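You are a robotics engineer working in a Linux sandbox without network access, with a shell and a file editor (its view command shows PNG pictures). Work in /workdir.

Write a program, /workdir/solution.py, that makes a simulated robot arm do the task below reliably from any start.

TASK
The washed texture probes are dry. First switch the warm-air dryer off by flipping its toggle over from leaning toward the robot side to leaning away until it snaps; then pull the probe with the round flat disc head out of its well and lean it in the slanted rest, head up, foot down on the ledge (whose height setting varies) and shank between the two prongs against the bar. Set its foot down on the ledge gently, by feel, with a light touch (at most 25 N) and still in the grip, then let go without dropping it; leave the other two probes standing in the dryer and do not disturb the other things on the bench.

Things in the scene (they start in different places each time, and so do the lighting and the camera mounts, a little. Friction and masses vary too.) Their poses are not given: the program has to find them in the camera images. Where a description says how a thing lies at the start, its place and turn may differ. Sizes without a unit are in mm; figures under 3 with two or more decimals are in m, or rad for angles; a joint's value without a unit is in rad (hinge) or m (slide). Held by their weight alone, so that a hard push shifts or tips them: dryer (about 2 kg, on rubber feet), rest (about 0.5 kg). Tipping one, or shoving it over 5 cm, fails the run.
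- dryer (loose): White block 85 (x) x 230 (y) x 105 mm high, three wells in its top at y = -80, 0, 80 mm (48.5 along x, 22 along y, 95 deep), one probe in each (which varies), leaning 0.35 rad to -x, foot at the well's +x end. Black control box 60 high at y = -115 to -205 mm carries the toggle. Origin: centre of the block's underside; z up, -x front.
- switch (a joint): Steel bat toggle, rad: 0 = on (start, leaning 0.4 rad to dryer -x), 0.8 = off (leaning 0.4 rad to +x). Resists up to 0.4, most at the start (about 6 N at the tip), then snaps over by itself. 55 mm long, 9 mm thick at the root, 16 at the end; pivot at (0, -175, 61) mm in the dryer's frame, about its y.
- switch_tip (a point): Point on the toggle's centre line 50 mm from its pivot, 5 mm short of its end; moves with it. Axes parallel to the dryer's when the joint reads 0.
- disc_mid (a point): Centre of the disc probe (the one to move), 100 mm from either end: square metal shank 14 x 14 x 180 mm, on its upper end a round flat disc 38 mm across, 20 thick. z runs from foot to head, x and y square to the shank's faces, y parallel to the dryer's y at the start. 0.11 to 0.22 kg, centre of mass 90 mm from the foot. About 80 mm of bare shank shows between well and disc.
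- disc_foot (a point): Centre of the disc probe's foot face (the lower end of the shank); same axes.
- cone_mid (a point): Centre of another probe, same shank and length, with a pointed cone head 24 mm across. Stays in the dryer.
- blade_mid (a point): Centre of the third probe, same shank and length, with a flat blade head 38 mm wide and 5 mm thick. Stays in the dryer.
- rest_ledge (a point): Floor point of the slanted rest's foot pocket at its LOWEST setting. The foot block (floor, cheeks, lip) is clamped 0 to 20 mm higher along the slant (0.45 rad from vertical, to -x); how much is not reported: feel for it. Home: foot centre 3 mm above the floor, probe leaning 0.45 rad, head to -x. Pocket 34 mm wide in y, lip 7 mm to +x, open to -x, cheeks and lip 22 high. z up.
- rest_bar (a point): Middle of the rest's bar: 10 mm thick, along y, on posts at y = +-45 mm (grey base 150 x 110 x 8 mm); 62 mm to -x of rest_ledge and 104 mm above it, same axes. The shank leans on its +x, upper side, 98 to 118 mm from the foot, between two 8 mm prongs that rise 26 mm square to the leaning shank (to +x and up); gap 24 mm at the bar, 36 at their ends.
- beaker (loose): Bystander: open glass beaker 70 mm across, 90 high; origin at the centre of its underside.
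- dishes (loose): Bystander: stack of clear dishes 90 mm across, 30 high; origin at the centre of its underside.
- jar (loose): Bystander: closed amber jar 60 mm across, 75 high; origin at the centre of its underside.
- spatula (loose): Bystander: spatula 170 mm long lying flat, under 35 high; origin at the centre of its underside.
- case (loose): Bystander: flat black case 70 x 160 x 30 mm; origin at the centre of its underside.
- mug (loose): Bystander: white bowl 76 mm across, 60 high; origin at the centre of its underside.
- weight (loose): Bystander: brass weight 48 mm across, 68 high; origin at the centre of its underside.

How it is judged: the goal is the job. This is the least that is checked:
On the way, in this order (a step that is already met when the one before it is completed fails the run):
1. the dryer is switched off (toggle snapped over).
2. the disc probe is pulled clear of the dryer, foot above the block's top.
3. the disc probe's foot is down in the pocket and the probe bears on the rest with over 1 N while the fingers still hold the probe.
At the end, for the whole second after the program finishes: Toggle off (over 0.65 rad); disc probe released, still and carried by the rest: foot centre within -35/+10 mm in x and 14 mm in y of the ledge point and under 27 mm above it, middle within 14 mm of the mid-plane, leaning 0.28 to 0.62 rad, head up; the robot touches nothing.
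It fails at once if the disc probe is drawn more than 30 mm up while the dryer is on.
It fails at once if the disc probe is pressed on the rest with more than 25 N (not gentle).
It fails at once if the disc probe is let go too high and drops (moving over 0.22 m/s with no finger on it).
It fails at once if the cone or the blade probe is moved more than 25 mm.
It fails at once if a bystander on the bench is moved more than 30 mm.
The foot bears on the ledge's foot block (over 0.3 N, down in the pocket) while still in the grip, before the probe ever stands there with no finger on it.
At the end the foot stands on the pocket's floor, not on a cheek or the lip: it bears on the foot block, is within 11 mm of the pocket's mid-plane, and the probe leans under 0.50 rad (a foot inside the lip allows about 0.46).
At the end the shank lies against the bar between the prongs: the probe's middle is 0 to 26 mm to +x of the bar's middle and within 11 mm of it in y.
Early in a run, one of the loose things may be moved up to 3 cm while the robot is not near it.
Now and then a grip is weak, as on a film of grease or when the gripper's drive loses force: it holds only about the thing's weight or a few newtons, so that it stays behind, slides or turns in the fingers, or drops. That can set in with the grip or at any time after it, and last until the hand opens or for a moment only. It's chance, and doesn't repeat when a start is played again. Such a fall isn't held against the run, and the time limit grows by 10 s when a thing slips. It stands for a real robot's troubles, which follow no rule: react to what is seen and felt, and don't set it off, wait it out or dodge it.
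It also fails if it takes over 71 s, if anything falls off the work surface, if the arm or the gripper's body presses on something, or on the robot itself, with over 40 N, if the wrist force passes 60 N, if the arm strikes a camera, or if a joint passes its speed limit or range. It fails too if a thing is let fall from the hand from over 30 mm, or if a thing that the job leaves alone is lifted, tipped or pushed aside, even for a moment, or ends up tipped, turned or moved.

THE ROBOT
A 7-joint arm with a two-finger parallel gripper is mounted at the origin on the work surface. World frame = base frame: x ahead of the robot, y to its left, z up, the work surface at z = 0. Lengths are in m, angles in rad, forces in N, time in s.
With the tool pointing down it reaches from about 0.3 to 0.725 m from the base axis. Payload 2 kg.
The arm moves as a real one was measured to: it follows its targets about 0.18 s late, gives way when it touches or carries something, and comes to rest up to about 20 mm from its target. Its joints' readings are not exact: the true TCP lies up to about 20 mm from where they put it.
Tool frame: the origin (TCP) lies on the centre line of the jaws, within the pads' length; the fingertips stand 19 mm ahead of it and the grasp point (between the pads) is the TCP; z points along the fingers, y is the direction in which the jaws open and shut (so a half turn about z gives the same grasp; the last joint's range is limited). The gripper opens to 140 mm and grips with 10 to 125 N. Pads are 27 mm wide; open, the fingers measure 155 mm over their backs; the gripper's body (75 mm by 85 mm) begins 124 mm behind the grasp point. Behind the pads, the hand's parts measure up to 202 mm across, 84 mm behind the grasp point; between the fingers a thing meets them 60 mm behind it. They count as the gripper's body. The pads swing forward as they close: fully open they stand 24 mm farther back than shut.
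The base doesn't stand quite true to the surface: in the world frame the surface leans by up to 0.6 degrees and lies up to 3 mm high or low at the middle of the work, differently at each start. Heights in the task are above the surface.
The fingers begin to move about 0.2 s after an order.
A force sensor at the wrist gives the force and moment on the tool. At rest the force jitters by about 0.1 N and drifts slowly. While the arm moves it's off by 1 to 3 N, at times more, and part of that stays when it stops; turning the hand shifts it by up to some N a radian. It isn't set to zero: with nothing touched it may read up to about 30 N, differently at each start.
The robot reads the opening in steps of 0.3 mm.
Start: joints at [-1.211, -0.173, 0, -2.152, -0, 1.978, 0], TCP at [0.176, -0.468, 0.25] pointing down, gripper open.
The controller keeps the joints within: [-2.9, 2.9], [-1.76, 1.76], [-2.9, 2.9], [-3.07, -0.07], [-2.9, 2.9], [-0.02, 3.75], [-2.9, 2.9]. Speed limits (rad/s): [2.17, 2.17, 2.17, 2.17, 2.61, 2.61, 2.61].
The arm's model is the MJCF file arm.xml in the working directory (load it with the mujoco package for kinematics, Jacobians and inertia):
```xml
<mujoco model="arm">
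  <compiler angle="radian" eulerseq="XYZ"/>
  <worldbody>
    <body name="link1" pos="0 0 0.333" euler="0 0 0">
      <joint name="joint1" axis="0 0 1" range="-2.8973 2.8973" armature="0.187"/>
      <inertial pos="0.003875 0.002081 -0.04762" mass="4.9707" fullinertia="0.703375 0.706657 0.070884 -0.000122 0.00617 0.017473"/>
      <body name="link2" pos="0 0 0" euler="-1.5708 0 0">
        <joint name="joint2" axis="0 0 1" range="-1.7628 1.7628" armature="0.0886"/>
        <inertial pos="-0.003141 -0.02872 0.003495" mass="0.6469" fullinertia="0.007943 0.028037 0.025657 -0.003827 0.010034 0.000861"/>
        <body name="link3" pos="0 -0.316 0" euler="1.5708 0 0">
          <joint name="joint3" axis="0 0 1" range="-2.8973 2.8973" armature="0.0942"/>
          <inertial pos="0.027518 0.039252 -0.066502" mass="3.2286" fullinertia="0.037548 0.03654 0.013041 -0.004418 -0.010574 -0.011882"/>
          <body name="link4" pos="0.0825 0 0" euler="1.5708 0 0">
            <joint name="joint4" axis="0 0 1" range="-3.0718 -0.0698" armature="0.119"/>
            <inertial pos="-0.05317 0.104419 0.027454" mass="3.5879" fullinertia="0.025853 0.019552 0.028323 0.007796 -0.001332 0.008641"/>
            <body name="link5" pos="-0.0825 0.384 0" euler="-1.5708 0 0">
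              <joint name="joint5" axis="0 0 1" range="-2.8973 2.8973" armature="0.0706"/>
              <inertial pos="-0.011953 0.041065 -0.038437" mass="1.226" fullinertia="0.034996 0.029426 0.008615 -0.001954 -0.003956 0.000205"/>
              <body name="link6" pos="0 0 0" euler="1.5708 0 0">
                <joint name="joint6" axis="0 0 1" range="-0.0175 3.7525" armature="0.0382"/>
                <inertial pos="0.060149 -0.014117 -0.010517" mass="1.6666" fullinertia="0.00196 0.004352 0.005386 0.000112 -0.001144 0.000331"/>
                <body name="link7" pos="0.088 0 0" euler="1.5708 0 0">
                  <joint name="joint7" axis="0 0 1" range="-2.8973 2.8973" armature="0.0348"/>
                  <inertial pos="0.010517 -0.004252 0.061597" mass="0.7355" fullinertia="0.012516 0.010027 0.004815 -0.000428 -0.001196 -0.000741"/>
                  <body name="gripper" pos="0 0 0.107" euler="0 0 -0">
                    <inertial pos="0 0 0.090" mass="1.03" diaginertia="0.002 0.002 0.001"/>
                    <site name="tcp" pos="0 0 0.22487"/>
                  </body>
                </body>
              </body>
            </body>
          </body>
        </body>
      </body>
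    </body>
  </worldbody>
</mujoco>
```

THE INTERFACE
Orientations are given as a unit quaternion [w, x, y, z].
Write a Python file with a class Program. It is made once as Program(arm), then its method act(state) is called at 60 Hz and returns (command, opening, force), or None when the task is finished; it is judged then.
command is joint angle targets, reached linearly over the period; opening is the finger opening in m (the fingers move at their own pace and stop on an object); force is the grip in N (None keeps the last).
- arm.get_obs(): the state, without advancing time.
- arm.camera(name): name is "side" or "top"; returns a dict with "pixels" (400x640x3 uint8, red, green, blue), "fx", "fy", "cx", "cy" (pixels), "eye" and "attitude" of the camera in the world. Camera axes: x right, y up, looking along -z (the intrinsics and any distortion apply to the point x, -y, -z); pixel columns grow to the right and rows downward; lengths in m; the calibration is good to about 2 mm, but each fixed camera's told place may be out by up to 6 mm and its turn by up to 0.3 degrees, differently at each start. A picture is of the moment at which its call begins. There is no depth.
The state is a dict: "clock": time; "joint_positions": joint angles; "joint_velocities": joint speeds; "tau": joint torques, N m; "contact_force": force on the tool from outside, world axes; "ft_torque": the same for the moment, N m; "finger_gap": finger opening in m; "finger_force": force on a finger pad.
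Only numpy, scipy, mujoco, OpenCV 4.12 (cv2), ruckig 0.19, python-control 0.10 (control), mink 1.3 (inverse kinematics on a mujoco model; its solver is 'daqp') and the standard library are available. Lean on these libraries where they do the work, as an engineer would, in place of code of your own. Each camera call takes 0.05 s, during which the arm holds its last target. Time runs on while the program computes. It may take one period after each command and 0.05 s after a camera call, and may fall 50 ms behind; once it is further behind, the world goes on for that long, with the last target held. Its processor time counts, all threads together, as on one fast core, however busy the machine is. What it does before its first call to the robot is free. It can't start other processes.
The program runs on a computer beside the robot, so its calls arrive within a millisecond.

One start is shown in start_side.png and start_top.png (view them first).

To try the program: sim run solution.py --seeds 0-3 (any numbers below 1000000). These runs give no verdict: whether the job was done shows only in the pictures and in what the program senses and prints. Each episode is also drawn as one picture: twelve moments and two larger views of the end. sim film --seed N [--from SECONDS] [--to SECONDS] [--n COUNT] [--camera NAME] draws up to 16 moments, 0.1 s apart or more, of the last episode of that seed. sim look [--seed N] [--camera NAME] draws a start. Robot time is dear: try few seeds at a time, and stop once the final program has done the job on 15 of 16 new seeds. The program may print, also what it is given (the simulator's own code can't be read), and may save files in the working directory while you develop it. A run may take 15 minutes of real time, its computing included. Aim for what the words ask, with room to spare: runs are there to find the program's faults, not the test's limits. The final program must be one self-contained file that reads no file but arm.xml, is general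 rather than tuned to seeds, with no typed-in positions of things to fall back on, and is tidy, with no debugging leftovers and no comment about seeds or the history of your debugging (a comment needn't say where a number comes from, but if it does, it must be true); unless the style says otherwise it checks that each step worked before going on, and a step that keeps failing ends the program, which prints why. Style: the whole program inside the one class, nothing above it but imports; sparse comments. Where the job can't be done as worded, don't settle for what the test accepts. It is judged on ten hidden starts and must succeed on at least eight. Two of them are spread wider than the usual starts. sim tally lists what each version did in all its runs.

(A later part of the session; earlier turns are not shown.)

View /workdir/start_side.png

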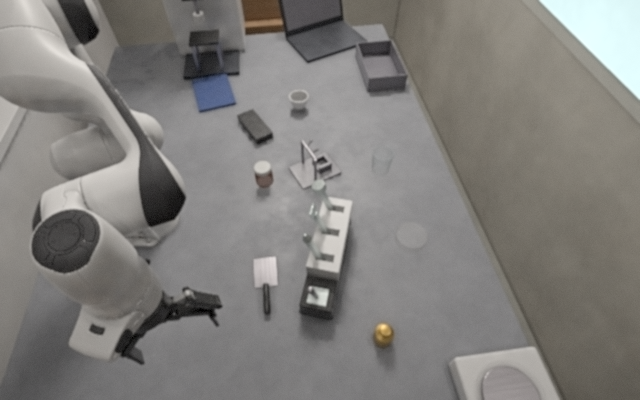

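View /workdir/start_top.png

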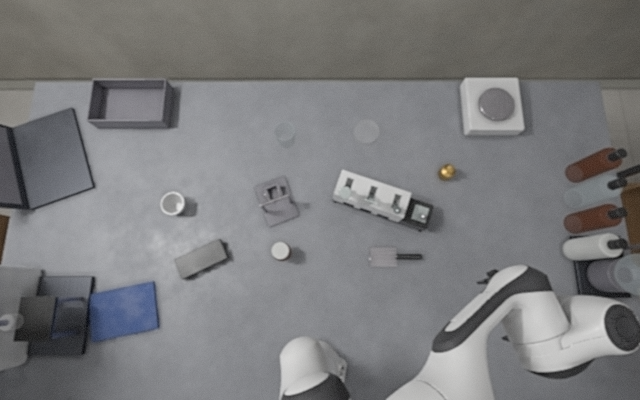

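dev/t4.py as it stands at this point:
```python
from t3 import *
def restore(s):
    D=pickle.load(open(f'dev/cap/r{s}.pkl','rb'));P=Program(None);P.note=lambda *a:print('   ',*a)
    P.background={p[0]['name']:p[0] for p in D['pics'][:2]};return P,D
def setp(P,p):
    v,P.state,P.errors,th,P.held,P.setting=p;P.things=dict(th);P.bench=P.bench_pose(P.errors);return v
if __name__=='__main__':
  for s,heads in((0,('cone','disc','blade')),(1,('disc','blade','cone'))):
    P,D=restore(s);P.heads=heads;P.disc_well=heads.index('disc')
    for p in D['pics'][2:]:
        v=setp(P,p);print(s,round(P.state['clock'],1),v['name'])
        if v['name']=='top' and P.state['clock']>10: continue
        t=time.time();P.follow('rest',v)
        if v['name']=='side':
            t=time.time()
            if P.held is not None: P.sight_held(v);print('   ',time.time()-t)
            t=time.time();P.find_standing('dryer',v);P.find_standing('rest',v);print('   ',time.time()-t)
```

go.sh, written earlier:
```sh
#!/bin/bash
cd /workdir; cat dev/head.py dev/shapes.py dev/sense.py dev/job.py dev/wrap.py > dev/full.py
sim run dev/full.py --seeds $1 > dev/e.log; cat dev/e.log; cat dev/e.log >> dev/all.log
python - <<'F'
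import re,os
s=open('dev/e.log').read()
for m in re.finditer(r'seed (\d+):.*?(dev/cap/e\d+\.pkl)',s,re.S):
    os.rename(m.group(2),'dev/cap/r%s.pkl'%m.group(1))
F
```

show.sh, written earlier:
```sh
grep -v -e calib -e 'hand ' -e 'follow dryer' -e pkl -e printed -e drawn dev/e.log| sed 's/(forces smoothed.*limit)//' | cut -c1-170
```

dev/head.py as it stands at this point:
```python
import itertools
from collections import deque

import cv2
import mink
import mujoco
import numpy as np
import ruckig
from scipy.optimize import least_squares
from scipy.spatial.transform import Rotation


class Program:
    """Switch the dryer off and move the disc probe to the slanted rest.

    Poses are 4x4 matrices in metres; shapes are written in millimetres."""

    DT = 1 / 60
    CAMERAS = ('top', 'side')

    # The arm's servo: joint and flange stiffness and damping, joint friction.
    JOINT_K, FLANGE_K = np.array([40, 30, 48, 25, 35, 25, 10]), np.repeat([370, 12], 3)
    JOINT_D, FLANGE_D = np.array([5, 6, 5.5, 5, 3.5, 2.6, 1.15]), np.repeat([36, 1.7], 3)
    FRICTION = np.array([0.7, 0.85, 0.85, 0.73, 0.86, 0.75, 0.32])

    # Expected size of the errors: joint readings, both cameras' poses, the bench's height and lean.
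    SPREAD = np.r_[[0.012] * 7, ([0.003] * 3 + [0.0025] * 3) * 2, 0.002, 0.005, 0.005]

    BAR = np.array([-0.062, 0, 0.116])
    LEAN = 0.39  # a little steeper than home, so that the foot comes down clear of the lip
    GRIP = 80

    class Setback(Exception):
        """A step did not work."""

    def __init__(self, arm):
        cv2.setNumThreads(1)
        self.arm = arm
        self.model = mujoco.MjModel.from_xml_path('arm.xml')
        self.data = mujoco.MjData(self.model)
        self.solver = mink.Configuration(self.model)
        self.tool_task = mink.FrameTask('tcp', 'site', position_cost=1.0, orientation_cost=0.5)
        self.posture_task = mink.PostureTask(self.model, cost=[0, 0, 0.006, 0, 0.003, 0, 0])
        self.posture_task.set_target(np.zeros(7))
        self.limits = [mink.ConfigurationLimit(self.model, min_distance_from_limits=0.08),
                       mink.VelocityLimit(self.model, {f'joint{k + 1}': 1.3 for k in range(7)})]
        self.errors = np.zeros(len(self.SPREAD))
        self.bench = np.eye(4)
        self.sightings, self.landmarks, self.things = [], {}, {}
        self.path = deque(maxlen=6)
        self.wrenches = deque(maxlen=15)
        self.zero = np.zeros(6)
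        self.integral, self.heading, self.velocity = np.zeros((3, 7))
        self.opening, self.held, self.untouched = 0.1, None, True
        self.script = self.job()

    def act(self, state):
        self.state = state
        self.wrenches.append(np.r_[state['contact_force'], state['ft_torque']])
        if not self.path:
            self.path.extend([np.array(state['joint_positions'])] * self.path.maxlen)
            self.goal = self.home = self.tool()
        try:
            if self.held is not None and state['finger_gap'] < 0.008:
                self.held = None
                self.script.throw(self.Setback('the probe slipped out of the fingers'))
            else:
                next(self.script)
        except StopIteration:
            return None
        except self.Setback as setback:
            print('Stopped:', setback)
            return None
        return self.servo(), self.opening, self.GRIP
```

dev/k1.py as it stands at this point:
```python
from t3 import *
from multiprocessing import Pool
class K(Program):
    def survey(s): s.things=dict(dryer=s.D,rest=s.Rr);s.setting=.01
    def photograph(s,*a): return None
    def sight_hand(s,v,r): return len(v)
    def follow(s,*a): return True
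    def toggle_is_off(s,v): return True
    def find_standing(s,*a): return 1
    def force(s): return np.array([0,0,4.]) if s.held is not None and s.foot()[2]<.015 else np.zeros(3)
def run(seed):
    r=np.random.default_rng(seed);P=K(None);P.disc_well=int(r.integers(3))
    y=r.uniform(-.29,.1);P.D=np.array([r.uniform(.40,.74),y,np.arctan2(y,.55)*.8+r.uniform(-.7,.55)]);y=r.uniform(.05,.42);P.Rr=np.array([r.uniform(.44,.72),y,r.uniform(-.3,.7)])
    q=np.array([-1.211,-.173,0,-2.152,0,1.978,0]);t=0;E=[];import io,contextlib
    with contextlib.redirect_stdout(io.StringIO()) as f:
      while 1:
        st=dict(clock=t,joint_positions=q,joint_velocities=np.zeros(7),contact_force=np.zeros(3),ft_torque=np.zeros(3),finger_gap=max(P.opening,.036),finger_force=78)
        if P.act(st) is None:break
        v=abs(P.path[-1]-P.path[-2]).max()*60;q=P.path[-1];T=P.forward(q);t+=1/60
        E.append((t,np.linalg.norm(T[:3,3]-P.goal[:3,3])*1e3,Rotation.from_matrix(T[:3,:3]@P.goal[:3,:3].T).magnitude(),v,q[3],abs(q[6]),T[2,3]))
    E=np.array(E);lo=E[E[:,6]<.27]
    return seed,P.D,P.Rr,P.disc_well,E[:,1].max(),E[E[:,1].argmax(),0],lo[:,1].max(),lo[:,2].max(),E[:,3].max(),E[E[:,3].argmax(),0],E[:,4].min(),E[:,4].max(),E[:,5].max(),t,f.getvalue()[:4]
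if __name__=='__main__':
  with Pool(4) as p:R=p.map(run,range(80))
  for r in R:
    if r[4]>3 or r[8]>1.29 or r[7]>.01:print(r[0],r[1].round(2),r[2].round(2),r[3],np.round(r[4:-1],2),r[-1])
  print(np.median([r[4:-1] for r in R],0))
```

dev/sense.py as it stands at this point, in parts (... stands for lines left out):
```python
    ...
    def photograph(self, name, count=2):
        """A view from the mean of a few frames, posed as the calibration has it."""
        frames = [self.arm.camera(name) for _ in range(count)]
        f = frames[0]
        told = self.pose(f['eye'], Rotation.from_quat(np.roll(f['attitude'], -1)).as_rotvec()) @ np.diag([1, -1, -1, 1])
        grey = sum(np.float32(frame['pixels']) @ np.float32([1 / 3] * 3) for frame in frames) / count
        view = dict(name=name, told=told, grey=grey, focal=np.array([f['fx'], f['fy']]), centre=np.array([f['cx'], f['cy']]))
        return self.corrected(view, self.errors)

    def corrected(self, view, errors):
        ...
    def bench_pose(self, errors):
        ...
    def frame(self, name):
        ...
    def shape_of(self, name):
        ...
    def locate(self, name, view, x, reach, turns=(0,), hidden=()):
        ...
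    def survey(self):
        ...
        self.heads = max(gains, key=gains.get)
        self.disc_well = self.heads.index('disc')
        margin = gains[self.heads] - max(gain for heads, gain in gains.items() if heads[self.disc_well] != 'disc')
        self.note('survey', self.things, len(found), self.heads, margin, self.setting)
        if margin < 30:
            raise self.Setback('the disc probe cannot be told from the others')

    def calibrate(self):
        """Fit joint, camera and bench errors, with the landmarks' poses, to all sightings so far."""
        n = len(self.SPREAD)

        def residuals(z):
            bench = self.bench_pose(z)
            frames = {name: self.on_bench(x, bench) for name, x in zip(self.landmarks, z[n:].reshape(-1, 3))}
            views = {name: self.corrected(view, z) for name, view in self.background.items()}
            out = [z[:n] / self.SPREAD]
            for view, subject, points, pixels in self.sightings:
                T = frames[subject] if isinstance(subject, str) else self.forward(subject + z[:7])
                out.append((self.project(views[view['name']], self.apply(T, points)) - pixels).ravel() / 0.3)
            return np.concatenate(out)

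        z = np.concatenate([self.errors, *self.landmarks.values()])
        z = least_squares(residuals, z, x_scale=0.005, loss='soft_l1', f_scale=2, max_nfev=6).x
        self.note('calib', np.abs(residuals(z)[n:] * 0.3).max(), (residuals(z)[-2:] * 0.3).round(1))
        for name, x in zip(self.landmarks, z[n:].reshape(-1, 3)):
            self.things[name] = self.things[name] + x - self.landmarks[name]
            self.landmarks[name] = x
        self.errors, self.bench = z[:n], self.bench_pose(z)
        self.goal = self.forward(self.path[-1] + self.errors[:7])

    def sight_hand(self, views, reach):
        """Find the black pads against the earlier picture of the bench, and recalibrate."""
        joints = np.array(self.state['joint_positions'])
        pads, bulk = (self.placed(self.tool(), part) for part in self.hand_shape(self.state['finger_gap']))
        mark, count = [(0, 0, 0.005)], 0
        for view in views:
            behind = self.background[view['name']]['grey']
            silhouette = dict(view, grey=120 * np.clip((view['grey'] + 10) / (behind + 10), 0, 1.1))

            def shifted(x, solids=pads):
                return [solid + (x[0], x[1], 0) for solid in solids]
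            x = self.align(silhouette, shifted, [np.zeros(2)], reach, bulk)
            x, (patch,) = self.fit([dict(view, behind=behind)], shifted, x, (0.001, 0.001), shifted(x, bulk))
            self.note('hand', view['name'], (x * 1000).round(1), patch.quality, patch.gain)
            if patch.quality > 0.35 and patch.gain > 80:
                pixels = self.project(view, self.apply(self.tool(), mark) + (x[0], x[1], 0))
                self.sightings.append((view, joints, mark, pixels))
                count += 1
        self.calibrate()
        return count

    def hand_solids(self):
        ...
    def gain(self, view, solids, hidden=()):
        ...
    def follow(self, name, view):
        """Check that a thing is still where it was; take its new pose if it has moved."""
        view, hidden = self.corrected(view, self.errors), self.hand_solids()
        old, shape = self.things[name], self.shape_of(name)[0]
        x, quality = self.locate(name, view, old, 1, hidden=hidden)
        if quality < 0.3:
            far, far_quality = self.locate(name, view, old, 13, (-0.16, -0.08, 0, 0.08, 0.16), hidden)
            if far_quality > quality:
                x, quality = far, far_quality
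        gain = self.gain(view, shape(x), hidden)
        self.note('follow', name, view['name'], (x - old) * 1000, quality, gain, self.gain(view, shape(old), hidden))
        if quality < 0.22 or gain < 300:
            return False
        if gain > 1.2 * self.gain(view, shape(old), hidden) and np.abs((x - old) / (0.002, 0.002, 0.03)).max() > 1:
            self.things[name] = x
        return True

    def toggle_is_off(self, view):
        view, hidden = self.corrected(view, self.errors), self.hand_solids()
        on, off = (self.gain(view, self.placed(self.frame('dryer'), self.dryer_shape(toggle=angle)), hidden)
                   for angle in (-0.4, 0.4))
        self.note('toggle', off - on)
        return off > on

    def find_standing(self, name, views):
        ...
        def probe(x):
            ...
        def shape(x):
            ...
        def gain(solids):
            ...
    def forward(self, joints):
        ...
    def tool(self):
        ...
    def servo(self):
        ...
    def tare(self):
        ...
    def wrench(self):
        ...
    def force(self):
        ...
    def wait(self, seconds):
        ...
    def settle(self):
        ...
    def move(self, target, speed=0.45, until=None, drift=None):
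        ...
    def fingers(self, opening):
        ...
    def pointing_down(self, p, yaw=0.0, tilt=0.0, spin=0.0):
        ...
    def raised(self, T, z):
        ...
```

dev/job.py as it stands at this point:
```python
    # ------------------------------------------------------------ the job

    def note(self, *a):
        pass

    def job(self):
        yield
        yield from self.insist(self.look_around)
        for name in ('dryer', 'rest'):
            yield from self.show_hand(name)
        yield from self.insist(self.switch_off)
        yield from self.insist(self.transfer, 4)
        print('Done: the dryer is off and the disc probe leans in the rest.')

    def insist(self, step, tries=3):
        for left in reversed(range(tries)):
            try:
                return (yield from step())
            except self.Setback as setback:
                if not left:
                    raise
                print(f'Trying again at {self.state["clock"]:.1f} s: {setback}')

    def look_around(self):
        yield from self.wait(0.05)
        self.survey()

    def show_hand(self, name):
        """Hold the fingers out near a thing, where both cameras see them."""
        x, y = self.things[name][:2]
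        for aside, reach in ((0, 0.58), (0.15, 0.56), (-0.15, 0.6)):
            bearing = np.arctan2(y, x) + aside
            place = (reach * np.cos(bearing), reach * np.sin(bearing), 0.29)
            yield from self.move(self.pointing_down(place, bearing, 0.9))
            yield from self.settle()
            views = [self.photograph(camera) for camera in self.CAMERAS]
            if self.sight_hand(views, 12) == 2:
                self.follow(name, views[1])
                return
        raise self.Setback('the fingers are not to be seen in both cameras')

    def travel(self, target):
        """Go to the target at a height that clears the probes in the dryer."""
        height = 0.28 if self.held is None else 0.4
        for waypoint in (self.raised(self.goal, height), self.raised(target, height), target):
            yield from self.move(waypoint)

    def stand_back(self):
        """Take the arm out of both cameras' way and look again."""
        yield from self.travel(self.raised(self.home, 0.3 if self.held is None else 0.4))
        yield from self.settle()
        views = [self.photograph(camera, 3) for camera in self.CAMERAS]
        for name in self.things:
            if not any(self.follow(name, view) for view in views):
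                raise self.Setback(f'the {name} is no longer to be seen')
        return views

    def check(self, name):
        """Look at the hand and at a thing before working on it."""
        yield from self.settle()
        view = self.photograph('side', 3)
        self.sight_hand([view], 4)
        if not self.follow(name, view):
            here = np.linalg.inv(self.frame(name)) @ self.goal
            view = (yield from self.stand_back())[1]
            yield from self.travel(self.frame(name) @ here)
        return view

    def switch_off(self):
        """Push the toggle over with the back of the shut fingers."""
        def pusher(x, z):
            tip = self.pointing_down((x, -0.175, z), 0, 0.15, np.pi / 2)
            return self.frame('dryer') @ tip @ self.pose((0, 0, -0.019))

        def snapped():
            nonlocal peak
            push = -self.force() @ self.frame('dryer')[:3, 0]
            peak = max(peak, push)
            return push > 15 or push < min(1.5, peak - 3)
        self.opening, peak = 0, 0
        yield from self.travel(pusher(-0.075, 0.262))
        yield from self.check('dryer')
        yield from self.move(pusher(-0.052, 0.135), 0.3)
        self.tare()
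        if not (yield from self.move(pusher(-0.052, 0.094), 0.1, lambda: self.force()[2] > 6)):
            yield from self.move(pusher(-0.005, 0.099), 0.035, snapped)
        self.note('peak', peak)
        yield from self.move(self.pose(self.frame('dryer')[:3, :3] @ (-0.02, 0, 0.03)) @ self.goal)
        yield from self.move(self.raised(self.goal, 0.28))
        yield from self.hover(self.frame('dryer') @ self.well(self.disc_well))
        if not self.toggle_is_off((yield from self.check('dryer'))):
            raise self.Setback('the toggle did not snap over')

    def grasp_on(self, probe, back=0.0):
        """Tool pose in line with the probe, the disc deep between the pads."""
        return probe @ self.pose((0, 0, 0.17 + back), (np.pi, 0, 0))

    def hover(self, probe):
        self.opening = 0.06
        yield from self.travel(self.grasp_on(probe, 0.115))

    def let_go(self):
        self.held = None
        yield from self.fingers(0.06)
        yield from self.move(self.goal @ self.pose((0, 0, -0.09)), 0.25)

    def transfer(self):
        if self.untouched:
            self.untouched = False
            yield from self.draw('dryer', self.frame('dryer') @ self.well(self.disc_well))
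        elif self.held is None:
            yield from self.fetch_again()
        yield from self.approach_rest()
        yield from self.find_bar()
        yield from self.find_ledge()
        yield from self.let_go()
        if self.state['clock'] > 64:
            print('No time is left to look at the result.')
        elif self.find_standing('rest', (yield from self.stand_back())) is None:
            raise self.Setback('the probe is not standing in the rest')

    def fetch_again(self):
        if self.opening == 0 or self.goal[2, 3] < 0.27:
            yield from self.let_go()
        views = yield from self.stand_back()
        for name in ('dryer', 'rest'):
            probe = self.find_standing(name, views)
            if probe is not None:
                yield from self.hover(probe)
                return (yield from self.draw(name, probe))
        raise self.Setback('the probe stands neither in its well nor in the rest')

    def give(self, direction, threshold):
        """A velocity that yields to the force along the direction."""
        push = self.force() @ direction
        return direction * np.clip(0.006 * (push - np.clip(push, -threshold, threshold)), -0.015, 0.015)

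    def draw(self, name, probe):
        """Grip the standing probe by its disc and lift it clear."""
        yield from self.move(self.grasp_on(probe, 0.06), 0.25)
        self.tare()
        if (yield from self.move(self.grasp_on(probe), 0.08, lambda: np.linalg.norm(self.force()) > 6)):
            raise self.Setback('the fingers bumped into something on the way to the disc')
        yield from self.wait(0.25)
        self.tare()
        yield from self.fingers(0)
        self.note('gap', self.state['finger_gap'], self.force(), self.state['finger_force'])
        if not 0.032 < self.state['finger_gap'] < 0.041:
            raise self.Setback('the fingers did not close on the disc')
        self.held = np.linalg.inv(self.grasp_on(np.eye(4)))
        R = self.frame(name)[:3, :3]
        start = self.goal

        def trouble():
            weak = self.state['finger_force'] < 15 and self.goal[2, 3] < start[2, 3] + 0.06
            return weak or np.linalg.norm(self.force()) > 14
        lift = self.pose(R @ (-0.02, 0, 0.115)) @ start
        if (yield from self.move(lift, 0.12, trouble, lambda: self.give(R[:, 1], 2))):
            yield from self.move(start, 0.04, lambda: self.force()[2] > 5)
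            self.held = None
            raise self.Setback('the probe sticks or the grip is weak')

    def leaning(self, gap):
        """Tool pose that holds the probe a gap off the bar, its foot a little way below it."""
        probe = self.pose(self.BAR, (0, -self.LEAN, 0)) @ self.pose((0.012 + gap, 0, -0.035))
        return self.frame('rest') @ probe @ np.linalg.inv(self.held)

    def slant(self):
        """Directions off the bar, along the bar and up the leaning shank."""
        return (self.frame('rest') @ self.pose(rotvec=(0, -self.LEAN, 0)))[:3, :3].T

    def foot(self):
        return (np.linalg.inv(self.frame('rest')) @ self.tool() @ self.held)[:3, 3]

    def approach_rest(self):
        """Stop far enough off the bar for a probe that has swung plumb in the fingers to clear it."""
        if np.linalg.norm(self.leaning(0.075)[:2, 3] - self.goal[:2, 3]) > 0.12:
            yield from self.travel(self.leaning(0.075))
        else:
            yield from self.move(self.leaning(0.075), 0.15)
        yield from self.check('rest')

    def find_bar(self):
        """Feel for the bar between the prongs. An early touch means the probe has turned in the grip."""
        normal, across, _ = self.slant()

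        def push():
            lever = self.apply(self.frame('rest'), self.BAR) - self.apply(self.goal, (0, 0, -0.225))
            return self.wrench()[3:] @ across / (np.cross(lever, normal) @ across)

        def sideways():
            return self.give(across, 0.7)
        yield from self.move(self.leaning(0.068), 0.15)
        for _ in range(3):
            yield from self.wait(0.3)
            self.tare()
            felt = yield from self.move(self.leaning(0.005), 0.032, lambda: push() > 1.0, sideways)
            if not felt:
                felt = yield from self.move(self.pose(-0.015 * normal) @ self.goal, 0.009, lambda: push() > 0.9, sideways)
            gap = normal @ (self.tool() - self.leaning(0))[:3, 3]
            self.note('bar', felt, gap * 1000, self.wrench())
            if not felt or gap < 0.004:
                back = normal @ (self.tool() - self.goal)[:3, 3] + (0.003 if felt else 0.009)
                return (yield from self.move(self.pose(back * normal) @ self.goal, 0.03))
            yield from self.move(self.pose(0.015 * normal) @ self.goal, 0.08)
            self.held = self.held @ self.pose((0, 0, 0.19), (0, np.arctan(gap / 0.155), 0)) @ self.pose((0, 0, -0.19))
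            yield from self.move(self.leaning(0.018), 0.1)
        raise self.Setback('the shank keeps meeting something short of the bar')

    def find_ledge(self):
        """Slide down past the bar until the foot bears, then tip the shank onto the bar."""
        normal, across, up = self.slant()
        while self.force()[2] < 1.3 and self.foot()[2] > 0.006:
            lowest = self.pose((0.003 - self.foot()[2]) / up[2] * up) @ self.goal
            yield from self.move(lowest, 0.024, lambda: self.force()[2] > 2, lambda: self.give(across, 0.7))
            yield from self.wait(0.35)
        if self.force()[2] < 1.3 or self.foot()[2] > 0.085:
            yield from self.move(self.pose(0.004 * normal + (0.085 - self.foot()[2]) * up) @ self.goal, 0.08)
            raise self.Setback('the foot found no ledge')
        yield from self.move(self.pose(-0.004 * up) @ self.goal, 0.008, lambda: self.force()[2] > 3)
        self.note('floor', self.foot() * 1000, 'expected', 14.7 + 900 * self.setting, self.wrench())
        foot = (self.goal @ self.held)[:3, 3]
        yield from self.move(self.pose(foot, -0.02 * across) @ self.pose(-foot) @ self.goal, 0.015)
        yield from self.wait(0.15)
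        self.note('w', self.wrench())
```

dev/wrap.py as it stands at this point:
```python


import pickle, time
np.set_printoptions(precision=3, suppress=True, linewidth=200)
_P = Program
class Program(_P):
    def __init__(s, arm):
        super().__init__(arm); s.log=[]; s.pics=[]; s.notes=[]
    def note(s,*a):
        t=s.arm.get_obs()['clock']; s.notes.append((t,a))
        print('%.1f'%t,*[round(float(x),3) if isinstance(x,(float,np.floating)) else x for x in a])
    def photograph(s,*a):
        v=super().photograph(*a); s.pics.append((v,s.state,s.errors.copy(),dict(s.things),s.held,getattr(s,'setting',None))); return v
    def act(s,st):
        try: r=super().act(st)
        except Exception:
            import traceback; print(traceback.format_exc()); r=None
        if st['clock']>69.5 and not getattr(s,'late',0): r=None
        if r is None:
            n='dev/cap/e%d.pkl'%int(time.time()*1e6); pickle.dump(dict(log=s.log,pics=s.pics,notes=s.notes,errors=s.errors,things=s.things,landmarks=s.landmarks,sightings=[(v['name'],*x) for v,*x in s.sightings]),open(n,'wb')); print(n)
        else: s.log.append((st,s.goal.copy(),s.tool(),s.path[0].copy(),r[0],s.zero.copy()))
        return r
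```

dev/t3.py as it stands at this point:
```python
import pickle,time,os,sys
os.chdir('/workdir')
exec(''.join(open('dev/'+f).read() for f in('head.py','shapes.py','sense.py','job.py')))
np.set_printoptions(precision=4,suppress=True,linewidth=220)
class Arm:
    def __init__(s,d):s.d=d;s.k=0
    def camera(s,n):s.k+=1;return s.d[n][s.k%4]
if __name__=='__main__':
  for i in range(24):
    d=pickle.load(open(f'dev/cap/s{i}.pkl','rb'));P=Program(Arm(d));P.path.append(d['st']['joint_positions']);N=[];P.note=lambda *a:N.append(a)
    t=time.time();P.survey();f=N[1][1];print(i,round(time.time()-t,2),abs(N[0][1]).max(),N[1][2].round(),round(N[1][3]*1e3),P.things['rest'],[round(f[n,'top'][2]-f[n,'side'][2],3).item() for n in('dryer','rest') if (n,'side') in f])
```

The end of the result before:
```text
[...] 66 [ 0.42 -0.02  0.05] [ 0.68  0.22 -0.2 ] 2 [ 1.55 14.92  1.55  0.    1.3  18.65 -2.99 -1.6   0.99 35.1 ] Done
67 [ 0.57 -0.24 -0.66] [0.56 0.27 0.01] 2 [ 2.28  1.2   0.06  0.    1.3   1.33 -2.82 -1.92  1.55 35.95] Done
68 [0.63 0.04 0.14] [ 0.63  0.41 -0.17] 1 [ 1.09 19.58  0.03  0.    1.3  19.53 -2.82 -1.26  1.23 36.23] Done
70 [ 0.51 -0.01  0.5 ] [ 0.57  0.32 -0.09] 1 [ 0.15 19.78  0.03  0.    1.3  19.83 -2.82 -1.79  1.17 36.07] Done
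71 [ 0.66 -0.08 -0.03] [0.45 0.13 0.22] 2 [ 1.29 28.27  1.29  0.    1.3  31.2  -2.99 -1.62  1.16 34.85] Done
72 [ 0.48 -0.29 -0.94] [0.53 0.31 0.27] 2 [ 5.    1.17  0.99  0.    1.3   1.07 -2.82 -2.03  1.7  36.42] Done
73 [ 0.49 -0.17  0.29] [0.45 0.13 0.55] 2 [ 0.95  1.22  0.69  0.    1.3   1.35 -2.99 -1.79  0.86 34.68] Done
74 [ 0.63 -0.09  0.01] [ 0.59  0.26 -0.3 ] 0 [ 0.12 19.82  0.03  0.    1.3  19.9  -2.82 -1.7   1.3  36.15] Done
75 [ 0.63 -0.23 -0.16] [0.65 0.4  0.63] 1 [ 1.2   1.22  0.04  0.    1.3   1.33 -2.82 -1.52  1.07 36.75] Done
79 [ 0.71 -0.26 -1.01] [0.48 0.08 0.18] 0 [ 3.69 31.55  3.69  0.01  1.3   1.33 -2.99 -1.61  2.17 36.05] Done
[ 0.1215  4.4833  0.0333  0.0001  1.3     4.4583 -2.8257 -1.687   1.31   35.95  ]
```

```bash
cd /workdir; python - <<'E'
s=open('dev/head.py').read()
s=s.replace("LEAN = 0.39 ","LEAN = 0.40 ")
s=s.replace("        self.data = mujoco.MjData(self.model)\n","        self.model.jnt_range[3, 1] = -0.5  # never straighten the elbow\n        self.data = mujoco.MjData(self.model)\n")
s=s.replace("        self.script = self.job()","        self.state = self.goal = self.home = self.background = self.heads = self.disc_well = None\n        self.setting = 0.01\n        self.script = self.job()")
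open('dev/head.py','w').write(s)

s=open('dev/sense.py').read()
a=s.index("    def survey(");b=s.index("    def calibrate(")
s=s[:a]+'''    def find(self, name, views, starts):
        """A thing's pose as each camera sees it, from the best of the starts."""
        best = (None, 0)
        for start in starts:
            best = max(best, self.locate(name, views['top'], start, 4, (-0.04, 0, 0.04)), key=lambda r: r[1])
            if best[1] > 0.33:
                break
        if best[1] < 0.22:
            raise self.Setback(f'the {name} is not to be seen')
        x, quality = self.locate(name, views['side'], best[0], 6)
        return {'top': best[0], 'side': x} if quality > 0.2 else {'top': best[0]}

    def survey(self):
        """Find the dryer and the rest, and make the two cameras agree on them."""
        self.background = views = {name: self.photograph(name, 3) for name in self.CAMERAS}
        dryer = self.find('dryer', views, self.search_dryer(views['top']))
        rest = self.find('rest', views, self.search_rest(views['top'], dryer['top']))
        if 'side' in rest:
            x, _ = self.fit([views['side']], lambda x: self.placed(self.on_bench(x), self.rest_shape(x[3])),
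                            np.r_[rest['side'], self.setting], (0.0015, 0.0015, 0.025, 0.003))
            self.setting = np.clip(x[3], 0, 0.02)
            rest = {'top': self.locate('rest', views['top'], rest['top'], 1)[0], 'side': x[:3]}
        if len(rest) == len(dryer) == 2:
            if np.linalg.norm((rest['side'] - rest['top'] - dryer['side'] + dryer['top'])[:2]) > 0.01:
                del rest['side']
        self.sightings = []
        for name, poses, marks in (('dryer', dryer, [(0, 0.08, 0.105), (0, -0.15, 0.08)]),
                                   ('rest', rest, [(-0.062, 0, 0.09), (0, 0, 0.03)])):
            self.things[name] = self.landmarks[name] = poses['top']
            for camera, x in poses.items():
                pixels = self.project(views[camera], self.apply(self.on_bench(x), marks))
                self.sightings.append((camera, name, marks, pixels))
        self.calibrate()

    def tell_probes_apart(self):
        views = [self.corrected(view, self.errors) for view in self.background.values()]
        gains = {}
        for heads in itertools.permutations(('disc', 'cone', 'blade')):
            solids = self.placed(self.frame('dryer'), self.dryer_shape(heads))
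            gains[heads] = sum(self.gain(view, solids) for view in views)
        self.heads = max(gains, key=gains.get)
        self.disc_well = self.heads.index('disc')
        margin = gains[self.heads] - max(gain for heads, gain in gains.items() if heads[self.disc_well] != 'disc')
        self.note('survey', self.things, len(self.sightings), self.heads, margin, self.setting)
        if margin < 30:
            raise self.Setback('the disc probe cannot be told from the others')

'''+s[b:]
s=s.replace("for view, subject, points, pixels in self.sightings:","for camera, subject, points, pixels in self.sightings:").replace("views[view['name']], self.apply(T","views[camera], self.apply(T")
s=s.replace("self.sightings.append((view, joints, mark, pixels))\n                count += 1","self.sightings.append((view['name'], joints, mark, pixels))\n                seen.append(view['name'])")
s=s.replace("mark, count = [(0, 0, 0.005)], 0","mark, seen = [(0, 0, 0.005)], []").replace("        return count\n","        return seen\n")
s=s.replace('''"""Find the black pads against the earlier picture of the bench, and recalibrate."""''','''"""Find the black pads against the first picture of the bench and recalibrate; name the cameras that see them."""''' if 0 else '''"""Find the black pads against the first pictures and recalibrate. Returns the cameras that see them."""''')
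s=s.replace('''            far, far_quality = self.locate(name, view, old, 13, (-0.16, -0.08, 0, 0.08, 0.16), hidden)
''','''            far, far_quality = self.locate(name, view, self.landmarks[name], 14, (-0.16, -0.08, 0, 0.08, 0.16), hidden)
''')
s=s.replace("if quality < 0.3:\n            far","if quality < 0.36:\n            far")
s=s.replace('''        if gain > 1.2 * self.gain(view, shape(old), hidden) and np.abs((x - old) / (0.002, 0.002, 0.03)).max() > 1:''','''        moved = (np.abs(x - old) > (0.002, 0.002, 0.03)).any()
        if moved and gain > 1.2 * self.gain(view, shape(old), hidden):''')
s=s.replace('''        told = self.pose(f['eye'], Rotation.from_quat(np.roll(f['attitude'], -1)).as_rotvec()) @ np.diag([1, -1, -1, 1])
''','''        told = self.pose(f['eye'], Rotation.from_quat(np.roll(f['attitude'], -1)).as_rotvec()) * (1, -1, -1, 1)
''')
s=s.replace('''        view = dict(name=name, told=told, grey=grey, focal=np.array([f['fx'], f['fy']]), centre=np.array([f['cx'], f['cy']]))
''','''        view = dict(name=name, told=told, grey=grey, focal=(f['fx'], f['fy']), centre=(f['cx'], f['cy']))
''')
s=s.replace('''        on, off = (self.gain(view, self.placed(self.frame('dryer'), self.dryer_shape(toggle=angle)), hidden)''','''        on, off = (self.gain(view, self.placed(self.frame('dryer'), self.dryer_shape(toggle=angle)), hidden)''')
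open('dev/sense.py','w').write(s)

s=open('dev/job.py').read()
s=s.replace('''        for name in ('dryer', 'rest'):
            yield from self.show_hand(name)
''','''        seen = (yield from self.show_hand('dryer')) | (yield from self.show_hand('rest'))
        if len(seen) < 2:
            raise self.Setback('the fingers are not to be seen in both cameras')
''').replace("        print('Done: the dryer is off and the disc probe leans in the rest.')\n","")
s=s.replace("        self.survey()\n","        self.survey()\n        self.tell_probes_apart()\n")
a=s.index("        x, y = self.things[name][:2]");b=s.index("    def travel(")
s=s[:a]+'''        (x, y, _), seen = self.things[name], set()
        for aside, reach in ((-0.16 if name == 'rest' else 0, 0.58), (0.15, 0.56), (-0.28, 0.6)):
            bearing = np.arctan2(y, x) + aside
            place = (reach * np.cos(bearing), reach * np.sin(bearing), 0.29)
            yield from self.move(self.pointing_down(place, bearing, 0.9))
            yield from self.settle()
            views = [self.photograph(camera) for camera in self.CAMERAS]
            seen.update(self.sight_hand(views, 12))
            if len(seen) == 2:
                break
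        self.follow(name, views[1])
        return seen

'''+s[b:]
s=s.replace('''            tip = self.pointing_down((x, -0.175, z), 0, 0.15, np.pi / 2)
''','''            reach = np.linalg.norm(self.apply(self.frame('dryer'), (0, -0.175, 0)))
            tip = self.pointing_down((x, -0.175, z), 0, np.interp(reach, (0.66, 0.82), (0.15, 0.5)), np.pi / 2)
''')
s=s.replace('''        if self.state['clock'] > 64:
            print('No time is left to look at the result.')
        elif self.find_standing('rest', (yield from self.stand_back())) is None:
            raise self.Setback('the probe is not standing in the rest')
''','''        if self.state['clock'] > 63:
            print('The probe is set down; no time is left to look at it.')
        elif self.find_standing('rest', (yield from self.stand_back())) is None:
            raise self.Setback('the probe is not standing in the rest')
        else:
            print('Done: the dryer is off and the disc probe is seen leaning in the rest.')
''')
a=s.index("    def find_bar(")
s=s[:a]+'''    def feel(self, target, speed, sense, threshold):
        """Move until sense() passes the threshold and stays up at a standstill; yield to the prongs meanwhile."""
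        across = self.slant()[1]
        for _ in range(4):
            target = self.pose(across * (across @ (self.goal - target)[:3, 3])) @ target
            if not (yield from self.move(target, speed, lambda: sense() > threshold, lambda: self.give(across, 0.7))):
                return False
            yield from self.wait(0.25)
            if sense() > 0.8 * threshold:
                return True
        return False

    def find_bar(self):
        """Feel for the bar between the prongs. A touch out of place means the probe has turned in the grip."""
        normal, across, _ = self.slant()

        def push():
            lever = self.apply(self.frame('rest'), self.BAR) - self.apply(self.goal, (0, 0, -0.225))
            return self.wrench()[3:] @ across / (np.cross(lever, normal) @ across)
        yield from self.move(self.leaning(0.068), 0.15)
        for _ in range(3):
            yield from self.wait(0.3)
            self.tare()
            felt = ((yield from self.feel(self.leaning(0.005), 0.032, push, 1.0))
                    or (yield from self.feel(self.leaning(-0.01), 0.009, push, 0.8)))
            if not felt and push() > 0.12:  # a slack grip lets the probe lie on the bar
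                return (yield from self.move(self.pose(0.009 * normal) @ self.goal, 0.03))
            if not felt and not (yield from self.feel(self.leaning(-0.05), 0.025, push, 0.8)):
                break
            gap = normal @ (self.tool() - self.leaning(0))[:3, 3]
            self.note('bar', felt, gap * 1000, self.wrench(), push())
            clear = normal * (normal @ (self.tool() - self.goal)[:3, 3] + 0.003)
            yield from self.move(self.pose(clear) @ self.goal, 0.03)
            if -0.01 < gap < 0.004:
                return
            turn = np.arctan((gap + 0.003) / 0.155)
            self.held = self.held @ self.pose((0, 0, 0.19), (0, turn, 0)) @ self.pose((0, 0, -0.19))
            yield from self.move(self.leaning(0.018), 0.1)
        raise self.Setback('the bar is not felt where it is seen')

    def find_ledge(self):
        """Slide down past the bar until the foot bears, then tip the shank onto the bar."""
        normal, across, up = self.slant()
        lowest = self.pose((0.003 - self.foot()[2]) / up[2] * up) @ self.goal
        if not (yield from self.feel(lowest, 0.024, lambda: self.force()[2], 2.6)):
            yield from self.wait(0.25)
        self.note('floor', self.foot() * 1000, 'expected', 14.7 + 900 * self.setting, self.wrench())
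        if self.force()[2] < 1.2 or self.foot()[2] > 0.08:
            yield from self.move(self.pose(0.004 * normal + (0.085 - self.foot()[2]) * up) @ self.goal, 0.08)
            raise self.Setback('the foot found no ledge')
        print(f'The foot bears with {self.force()[2]:.1f} N, {1000 * self.foot()[2]:.0f} mm above the bench.')
        foot = (self.goal @ self.held)[:3, 3]
        yield from self.move(self.pose(foot, -0.02 * across) @ self.pose(-foot) @ self.goal, 0.015)
        yield from self.wait(0.15)
        self.note('w', self.wrench())
'''
open('dev/job.py','w').write(s)
s=open('dev/wrap.py').read()
s=s.replace("[(v['name'],*x) for v,*x in s.sightings]","s.sightings");open('dev/wrap.py','w').write(s)
s=open('dev/k1.py').read()
s=s.replace("return len(v)","return ['top','side']\n    def tell_probes_apart(s):pass").replace("    def force(s)","    def wrench(s): return np.r_[0,0,0,-s.slant()[1]*.5*(s.slant()[0]@(s.tool()-s.leaning(0))[:3,3]<-.002)]\n    def force(s)").replace("r[4]>3 or r[8]>1.29 or r[7]>.01","r[4]>6 or r[7]>.01 or 'Done' not in r[-1]").replace("getvalue()[:4]","getvalue()[-75:-40]").replace("range(80)","range(160)")
open('dev/k1.py','w').write(s)
E
OMP_NUM_THREADS=1 python dev/k1.py
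cat > dev/t9.py <<'E'
from t4 import *
r=np.random.default_rng(0)
for s in (8,9,10,11,12,13,14,15,16,17,18,19):
    P,D=restore(s);N=[];P.note=lambda *a:N.append(a);out=[]
    side=[p for p in D['pics'][2:] if p[0]['name']=='side']
    tog=[p for p in side if p[1]['finger_gap']<.01][0];held=[p for p in side if p[4] is not None][0]
    for name,p in(('dryer',tog),('rest',held)):
      for k in range(4):
        v=setp(P,p);P.landmarks=dict(P.things)
        if name=='rest':P.follow(name,v)
        true=P.things[name].copy();a=r.uniform(0,6.28);P.things[name]=true+np.r_[r.uniform(.006,.03)*np.array([np.cos(a),np.sin(a)]),r.uniform(-.15,.15)*(k>1)];P.landmarks=dict(P.things)
        ok=P.follow(name,v);out.append(round(float(np.linalg.norm((P.things[name]-true)[:2])*1e3),1) if ok else None)
    print(s,out)
E
OMP_NUM_THREADS=1 python dev/t9.py
```

```text
141 [ 0.4   0.1  -0.33] [0.61 0.25 0.08] 1 [ 9.53  7.05  9.53  0.01  1.3   4.08 -2.99 -1.91  2.64 34.03] ch.
Done: the dryer is off and the 
[ 0.119   4.35    0.0327  0.0001  1.3     4.2083 -2.8245 -1.7752  1.3163 34.7083]
8 [1.2, 0.4, 1.2, 1.0, 0.1, 0.2, 0.2, 0.9]
9 [0.3, 0.3, 0.3, 0.4, 6.4, 0.2, 0.4, 0.3]
10 [0.1, 0.1, 0.1, 0.1, 0.1, 0.3, 1.0, 0.2]
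11 [0.5, 0.2, 0.5, 0.3, 0.3, 0.2, 11.3, 0.2]
12 [0.3, 0.5, 0.3, 0.4, 0.4, 1.0, 0.1, 0.7]
13 [0.4, 0.5, 0.4, 1.0, 0.4, 0.4, 0.5, 0.4]
14 [1.1, 0.6, 0.5, 0.8, 0.7, 0.1, 0.2, 0.1]
15 [0.8, 0.6, 0.4, 0.6, 0.3, 0.2, 0.3, 0.4]
16 [0.1, 0.2, 0.6, 0.5, 0.1, 3.7, 0.2, 0.4]
17 [0.4, 0.5, 0.5, 0.5, 0.3, 0.1, 0.2, 0.1]
18 [1.0, 0.9, 0.8, 0.9, 0.4, 0.0, 0.3, 0.1]
19 [0.5, 0.5, 0.6, 0.6, 1.2, 0.8, 0.7, 0.7]
```

```bash
cd /workdir; python - <<'E'
s=open('dev/sense.py').read()
a=s.index("        x, quality = self.locate(name, view, old, 1, hidden=hidden)");b=s.index("        gain = self.gain(view, shape(x), hidden)")
s=s[:a]+'''        near = self.locate(name, view, old, 1, hidden=hidden)
        far = self.locate(name, view, self.landmarks[name], 14, (-0.16, -0.08, 0, 0.08, 0.16), hidden)
        x, quality = max(near, far, key=lambda r: r[1])
'''+s[b:]
s=s.replace("gain > 1.2 *","gain > 1.12 *")
open('dev/sense.py','w').write(s)
E
sed -i 's/range(4):/range(8):/; s/(k>1)/(k>3)/' dev/t9.py; time OMP_NUM_THREADS=1 python dev/t9.py
cat > dev/t10.py <<'E'
from t3 import *
for i in range(24):
    d=pickle.load(open(f'dev/cap/s{i}.pkl','rb'));P=Program(Arm(d));P.path.append(d['st']['joint_positions']);N=[];P.note=lambda *a:N.append(a)
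    P.survey();P.tell_probes_apart();print(i,N[-1][2],N[-1][3].index('disc'),round(N[-1][4]),end=' | ')
E
OMP_NUM_THREADS=1 python dev/t10.py
```

```text
8 [1.2, 0.4, 1.6, 0.8, 1.2, 1.1, 1.2, 0.5, 0.3, 0.3, 0.3, 0.3, 0.3, 0.2, 0.0, 0.1]
9 [0.4, 0.3, 0.3, 0.3, 0.3, 0.3, 0.4, 0.4, 0.1, 0.3, 0.2, 0.2, 0.3, 0.2, 0.1, 0.0]
10 [0.2, 0.2, 0.1, 0.1, 0.1, 0.1, 0.2, 0.2, 0.1, 0.3, 0.2, 0.3, 0.2, 0.3, 0.0, 0.5]
11 [0.4, 0.4, 0.4, 0.3, 0.3, 0.5, 0.3, 0.5, 0.1, 0.2, 0.5, 0.4, 0.3, 0.1, 0.2, 0.1]
12 [0.4, 0.2, 0.4, 0.1, 0.5, 0.4, 0.2, 0.4, 0.8, 0.6, 1.1, 0.3, 0.6, 0.6, 0.6, 1.1]
13 [0.4, 0.4, 0.3, 0.4, 0.4, 0.4, 0.4, 0.4, 0.3, 0.3, 0.2, 0.2, 0.6, 0.8, 0.6, 0.3]
14 [0.5, 1.1, 0.3, 0.7, 0.3, 0.4, 0.8, 0.7, 0.2, 0.7, 0.3, 0.2, 0.1, 0.1, 0.3, 0.1]
15 [0.5, 0.7, 0.5, 0.3, 0.5, 0.6, 0.4, 0.7, 0.4, 0.3, 0.6, 0.4, 0.5, 0.5, 0.4, 0.4]
16 [0.1, 0.6, 0.1, 0.2, 0.5, 0.5, 0.1, 0.3, 0.4, 0.3, 0.2, 0.1, 0.2, 0.5, 0.1, 0.1]
17 [0.6, 0.6, 0.4, 0.6, 0.4, 0.5, 0.5, 0.4, 0.1, 0.2, 0.4, 0.3, 0.1, 0.0, 0.1, 0.5]
18 [1.1, 1.2, 1.1, 1.1, 0.8, 0.8, 1.4, 1.2, 0.2, 0.1, 0.3, 0.3, 0.3, 0.1, 0.0, 0.1]
19 [0.5, 0.6, 0.4, 0.4, 0.5, 0.5, 0.7, 0.6, 0.5, 0.4, 0.3, 0.7, 0.5, 0.4, 0.4, 0.1]
0 4 1 1050 | 1 4 0 883 | 2 4 1 647 | 3 4 2 398 | 4 4 0 644 | 5 4 1 770 | 6 4 1 407 | 7 4 2 337 | 8 4 1 247 | 9 4 0 729 | 10 4 1 1087 | 11 4 2 453 | 12 4 0 268 | 13 4 0 773 | 14 4 1 465 | 15 4 1 433 | 16 4 0 461 | 17 4 2 1135 | 18 4 2 500 | 19 4 0 456 | 20 4 1 303 | 21 4 2 678 | 22 4 1 402 | 23 4 2 283 | 

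real	1m56.177s
user	1m54.563s
sys	0m1.511s
```

```bash
cd /workdir; dev/go.sh 20-23 >/dev/null; sh dev/show.sh; python dev/pl.py 20,21,22 24 37
```

View /workdir/dev/a.png

```text
seed 20: ran (44.93 s, 3.83 s of it while the program computed)
  peaks : {'wrist_N': 11.03, 'joint_speed': 0.49}
    2.0 survey {'dryer': array([ 0.477, -0.118, -0.205]), 'rest': array([0.526, 0.345, 0.185])} 4 ('blade', 'disc', 'cone') 261.704 0.0
    8.1 follow rest side [ -0.29  -24.893  -2.891] 0.546 1173.725 443.608
    14.8 peak 9.973
    19.8 toggle 80.886
    22.3 gap 0.036 [-0.858  0.065  1.362] 78.267
    28.0 follow rest side [-0.36   0.309  5.859] 0.607 1303.066 1294.57
    32.3 bar True -4.123 [ 0.871 -0.151 -0.138  0.039 -0.396 -0.013] 1.102
    36.5 floor [-3.35   1.217 16.174] expected 14.887 [-1.614 -0.778  3.662 -0.076 -0.08  -0.038]
    The foot bears with 3.7 N, 16 mm above the bench.
    37.4 w [-2.155 -1.228  5.139 -0.296 -0.094 -0.134]
    43.3 follow rest top [ -1.084   1.272 -12.166] 0.306 790.396 765.096
    43.5 standing rest [495.29  -10.637] 423.016
    Done: the dryer is off and the disc probe is seen leaning in the rest.
seed 21: ran (44.27 s, 3.1 s of it while the program computed)
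  peaks : {'wrist_N': 11.23, 'joint_speed': 0.5}
    1.3 survey {'dryer': array([ 0.479, -0.137, -0.118]), 'rest': array([0.582, 0.316, 0.155])} 4 ('blade', 'cone', 'disc') 639.394 0.014
    7.5 follow rest side [ 15.522 -26.569 -10.885] 0.562 1697.973 282.384
    14.1 peak 10.258
    18.9 toggle 321.623
    21.4 gap 0.036 [-0.87   0.12   1.202] 78.251
    27.0 follow rest side [-0.183  0.182 12.917] 0.571 1749.626 1680.225
    31.1 bar True -2.188 [ 1.239  0.053 -0.136  0.012 -0.39  -0.024] 1.077
    35.8 floor [ 0.588  0.791 10.872] expected 27.347 [-1.717 -0.627  4.809 -0.315 -0.069 -0.136]
    The foot bears with 4.8 N, 11 mm above the bench.
    36.7 w [-2.059 -0.666  5.5   -0.341  0.082 -0.157]
    42.7 follow rest top [ 0.54   1.195 -6.527] 0.291 906.894 826.269
    42.9 standing rest [383.341   0.667] 529.499
    Done: the dryer is off and the disc probe is seen leaning in the rest.
seed 22: ran (43.04 s, 2.98 s of it while the program computed)
  peaks : {'wrist_N': 11.21, 'joint_speed': 0.5}
    1.3 survey {'dryer': array([ 0.553, -0.161, -0.23 ]), 'rest': array([0.521, 0.255, 0.016])} 4 ('cone', 'disc', 'blade') 415.994 0.013
    7.1 follow rest side [ 17.785 -11.965 -11.681] 0.504 1161.53 158.927
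    13.7 peak 10.654
    18.5 toggle 272.684
    21.0 gap 0.036 [-1.015 -0.525  1.316] 78.245
    26.7 follow rest side [ 0.521 -0.33   6.928] 0.475 1022.948 1000.145
    30.9 bar True -2.347 [ 0.982  0.065  0.185 -0.001 -0.429  0.003] 1.192
    34.5 floor [-7.991  0.348 24.744] expected 26.278 [-1.036  0.151  2.432  0.005 -0.045 -0.001]
    The foot bears with 2.4 N, 25 mm above the bench.
    35.4 w [-0.657 -0.015  2.02  -0.031  0.066 -0.016]
    41.4 follow rest top [-0.884  2.323 17.454] 0.237 888.711 754.926
    41.6 standing rest [408.127   3.27 ] 716.802
    Done: the dryer is off and the disc probe is seen leaning in the rest.
seed 23: ran (43.69 s, 3.56 s of it while the program computed)
  peaks : {'wrist_N': 11.15, 'joint_speed': 0.53}
    1.7 survey {'dryer': array([ 0.543, -0.168, -0.489]), 'rest': array([ 0.537,  0.318, -0.084])} 4 ('cone', 'blade', 'disc') 271.764 0.006
    7.8 follow rest side [  9.175 -22.581 -16.247] 0.531 986.114 246.483
    14.7 peak 10.448
    19.1 toggle 307.888
    21.6 gap 0.036 [-0.927  0.239  1.963] 78.203
    27.2 follow rest side [-0.246  0.415 -0.969] 0.511 942.777 923.973
    31.2 bar True -1.68 [ 1.204  0.125  0.184  0.006 -0.412  0.012] 1.138
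    35.1 floor [-4.774  1.211 19.26 ] expected 20.162 [-0.536 -0.299  2.083 -0.053 -0.058 -0.028]
    The foot bears with 2.1 N, 19 mm above the bench.
    36.0 w [-0.964 -0.472  2.556 -0.217 -0.041 -0.09 ]
    42.1 follow rest top [ 1.951  1.885 11.877] 0.298 806.33 696.026
    42.3 standing rest [475.104 -40.769] 313.352
    Done: the dryer is off and the disc probe is seen leaning in the rest.
4 run
```

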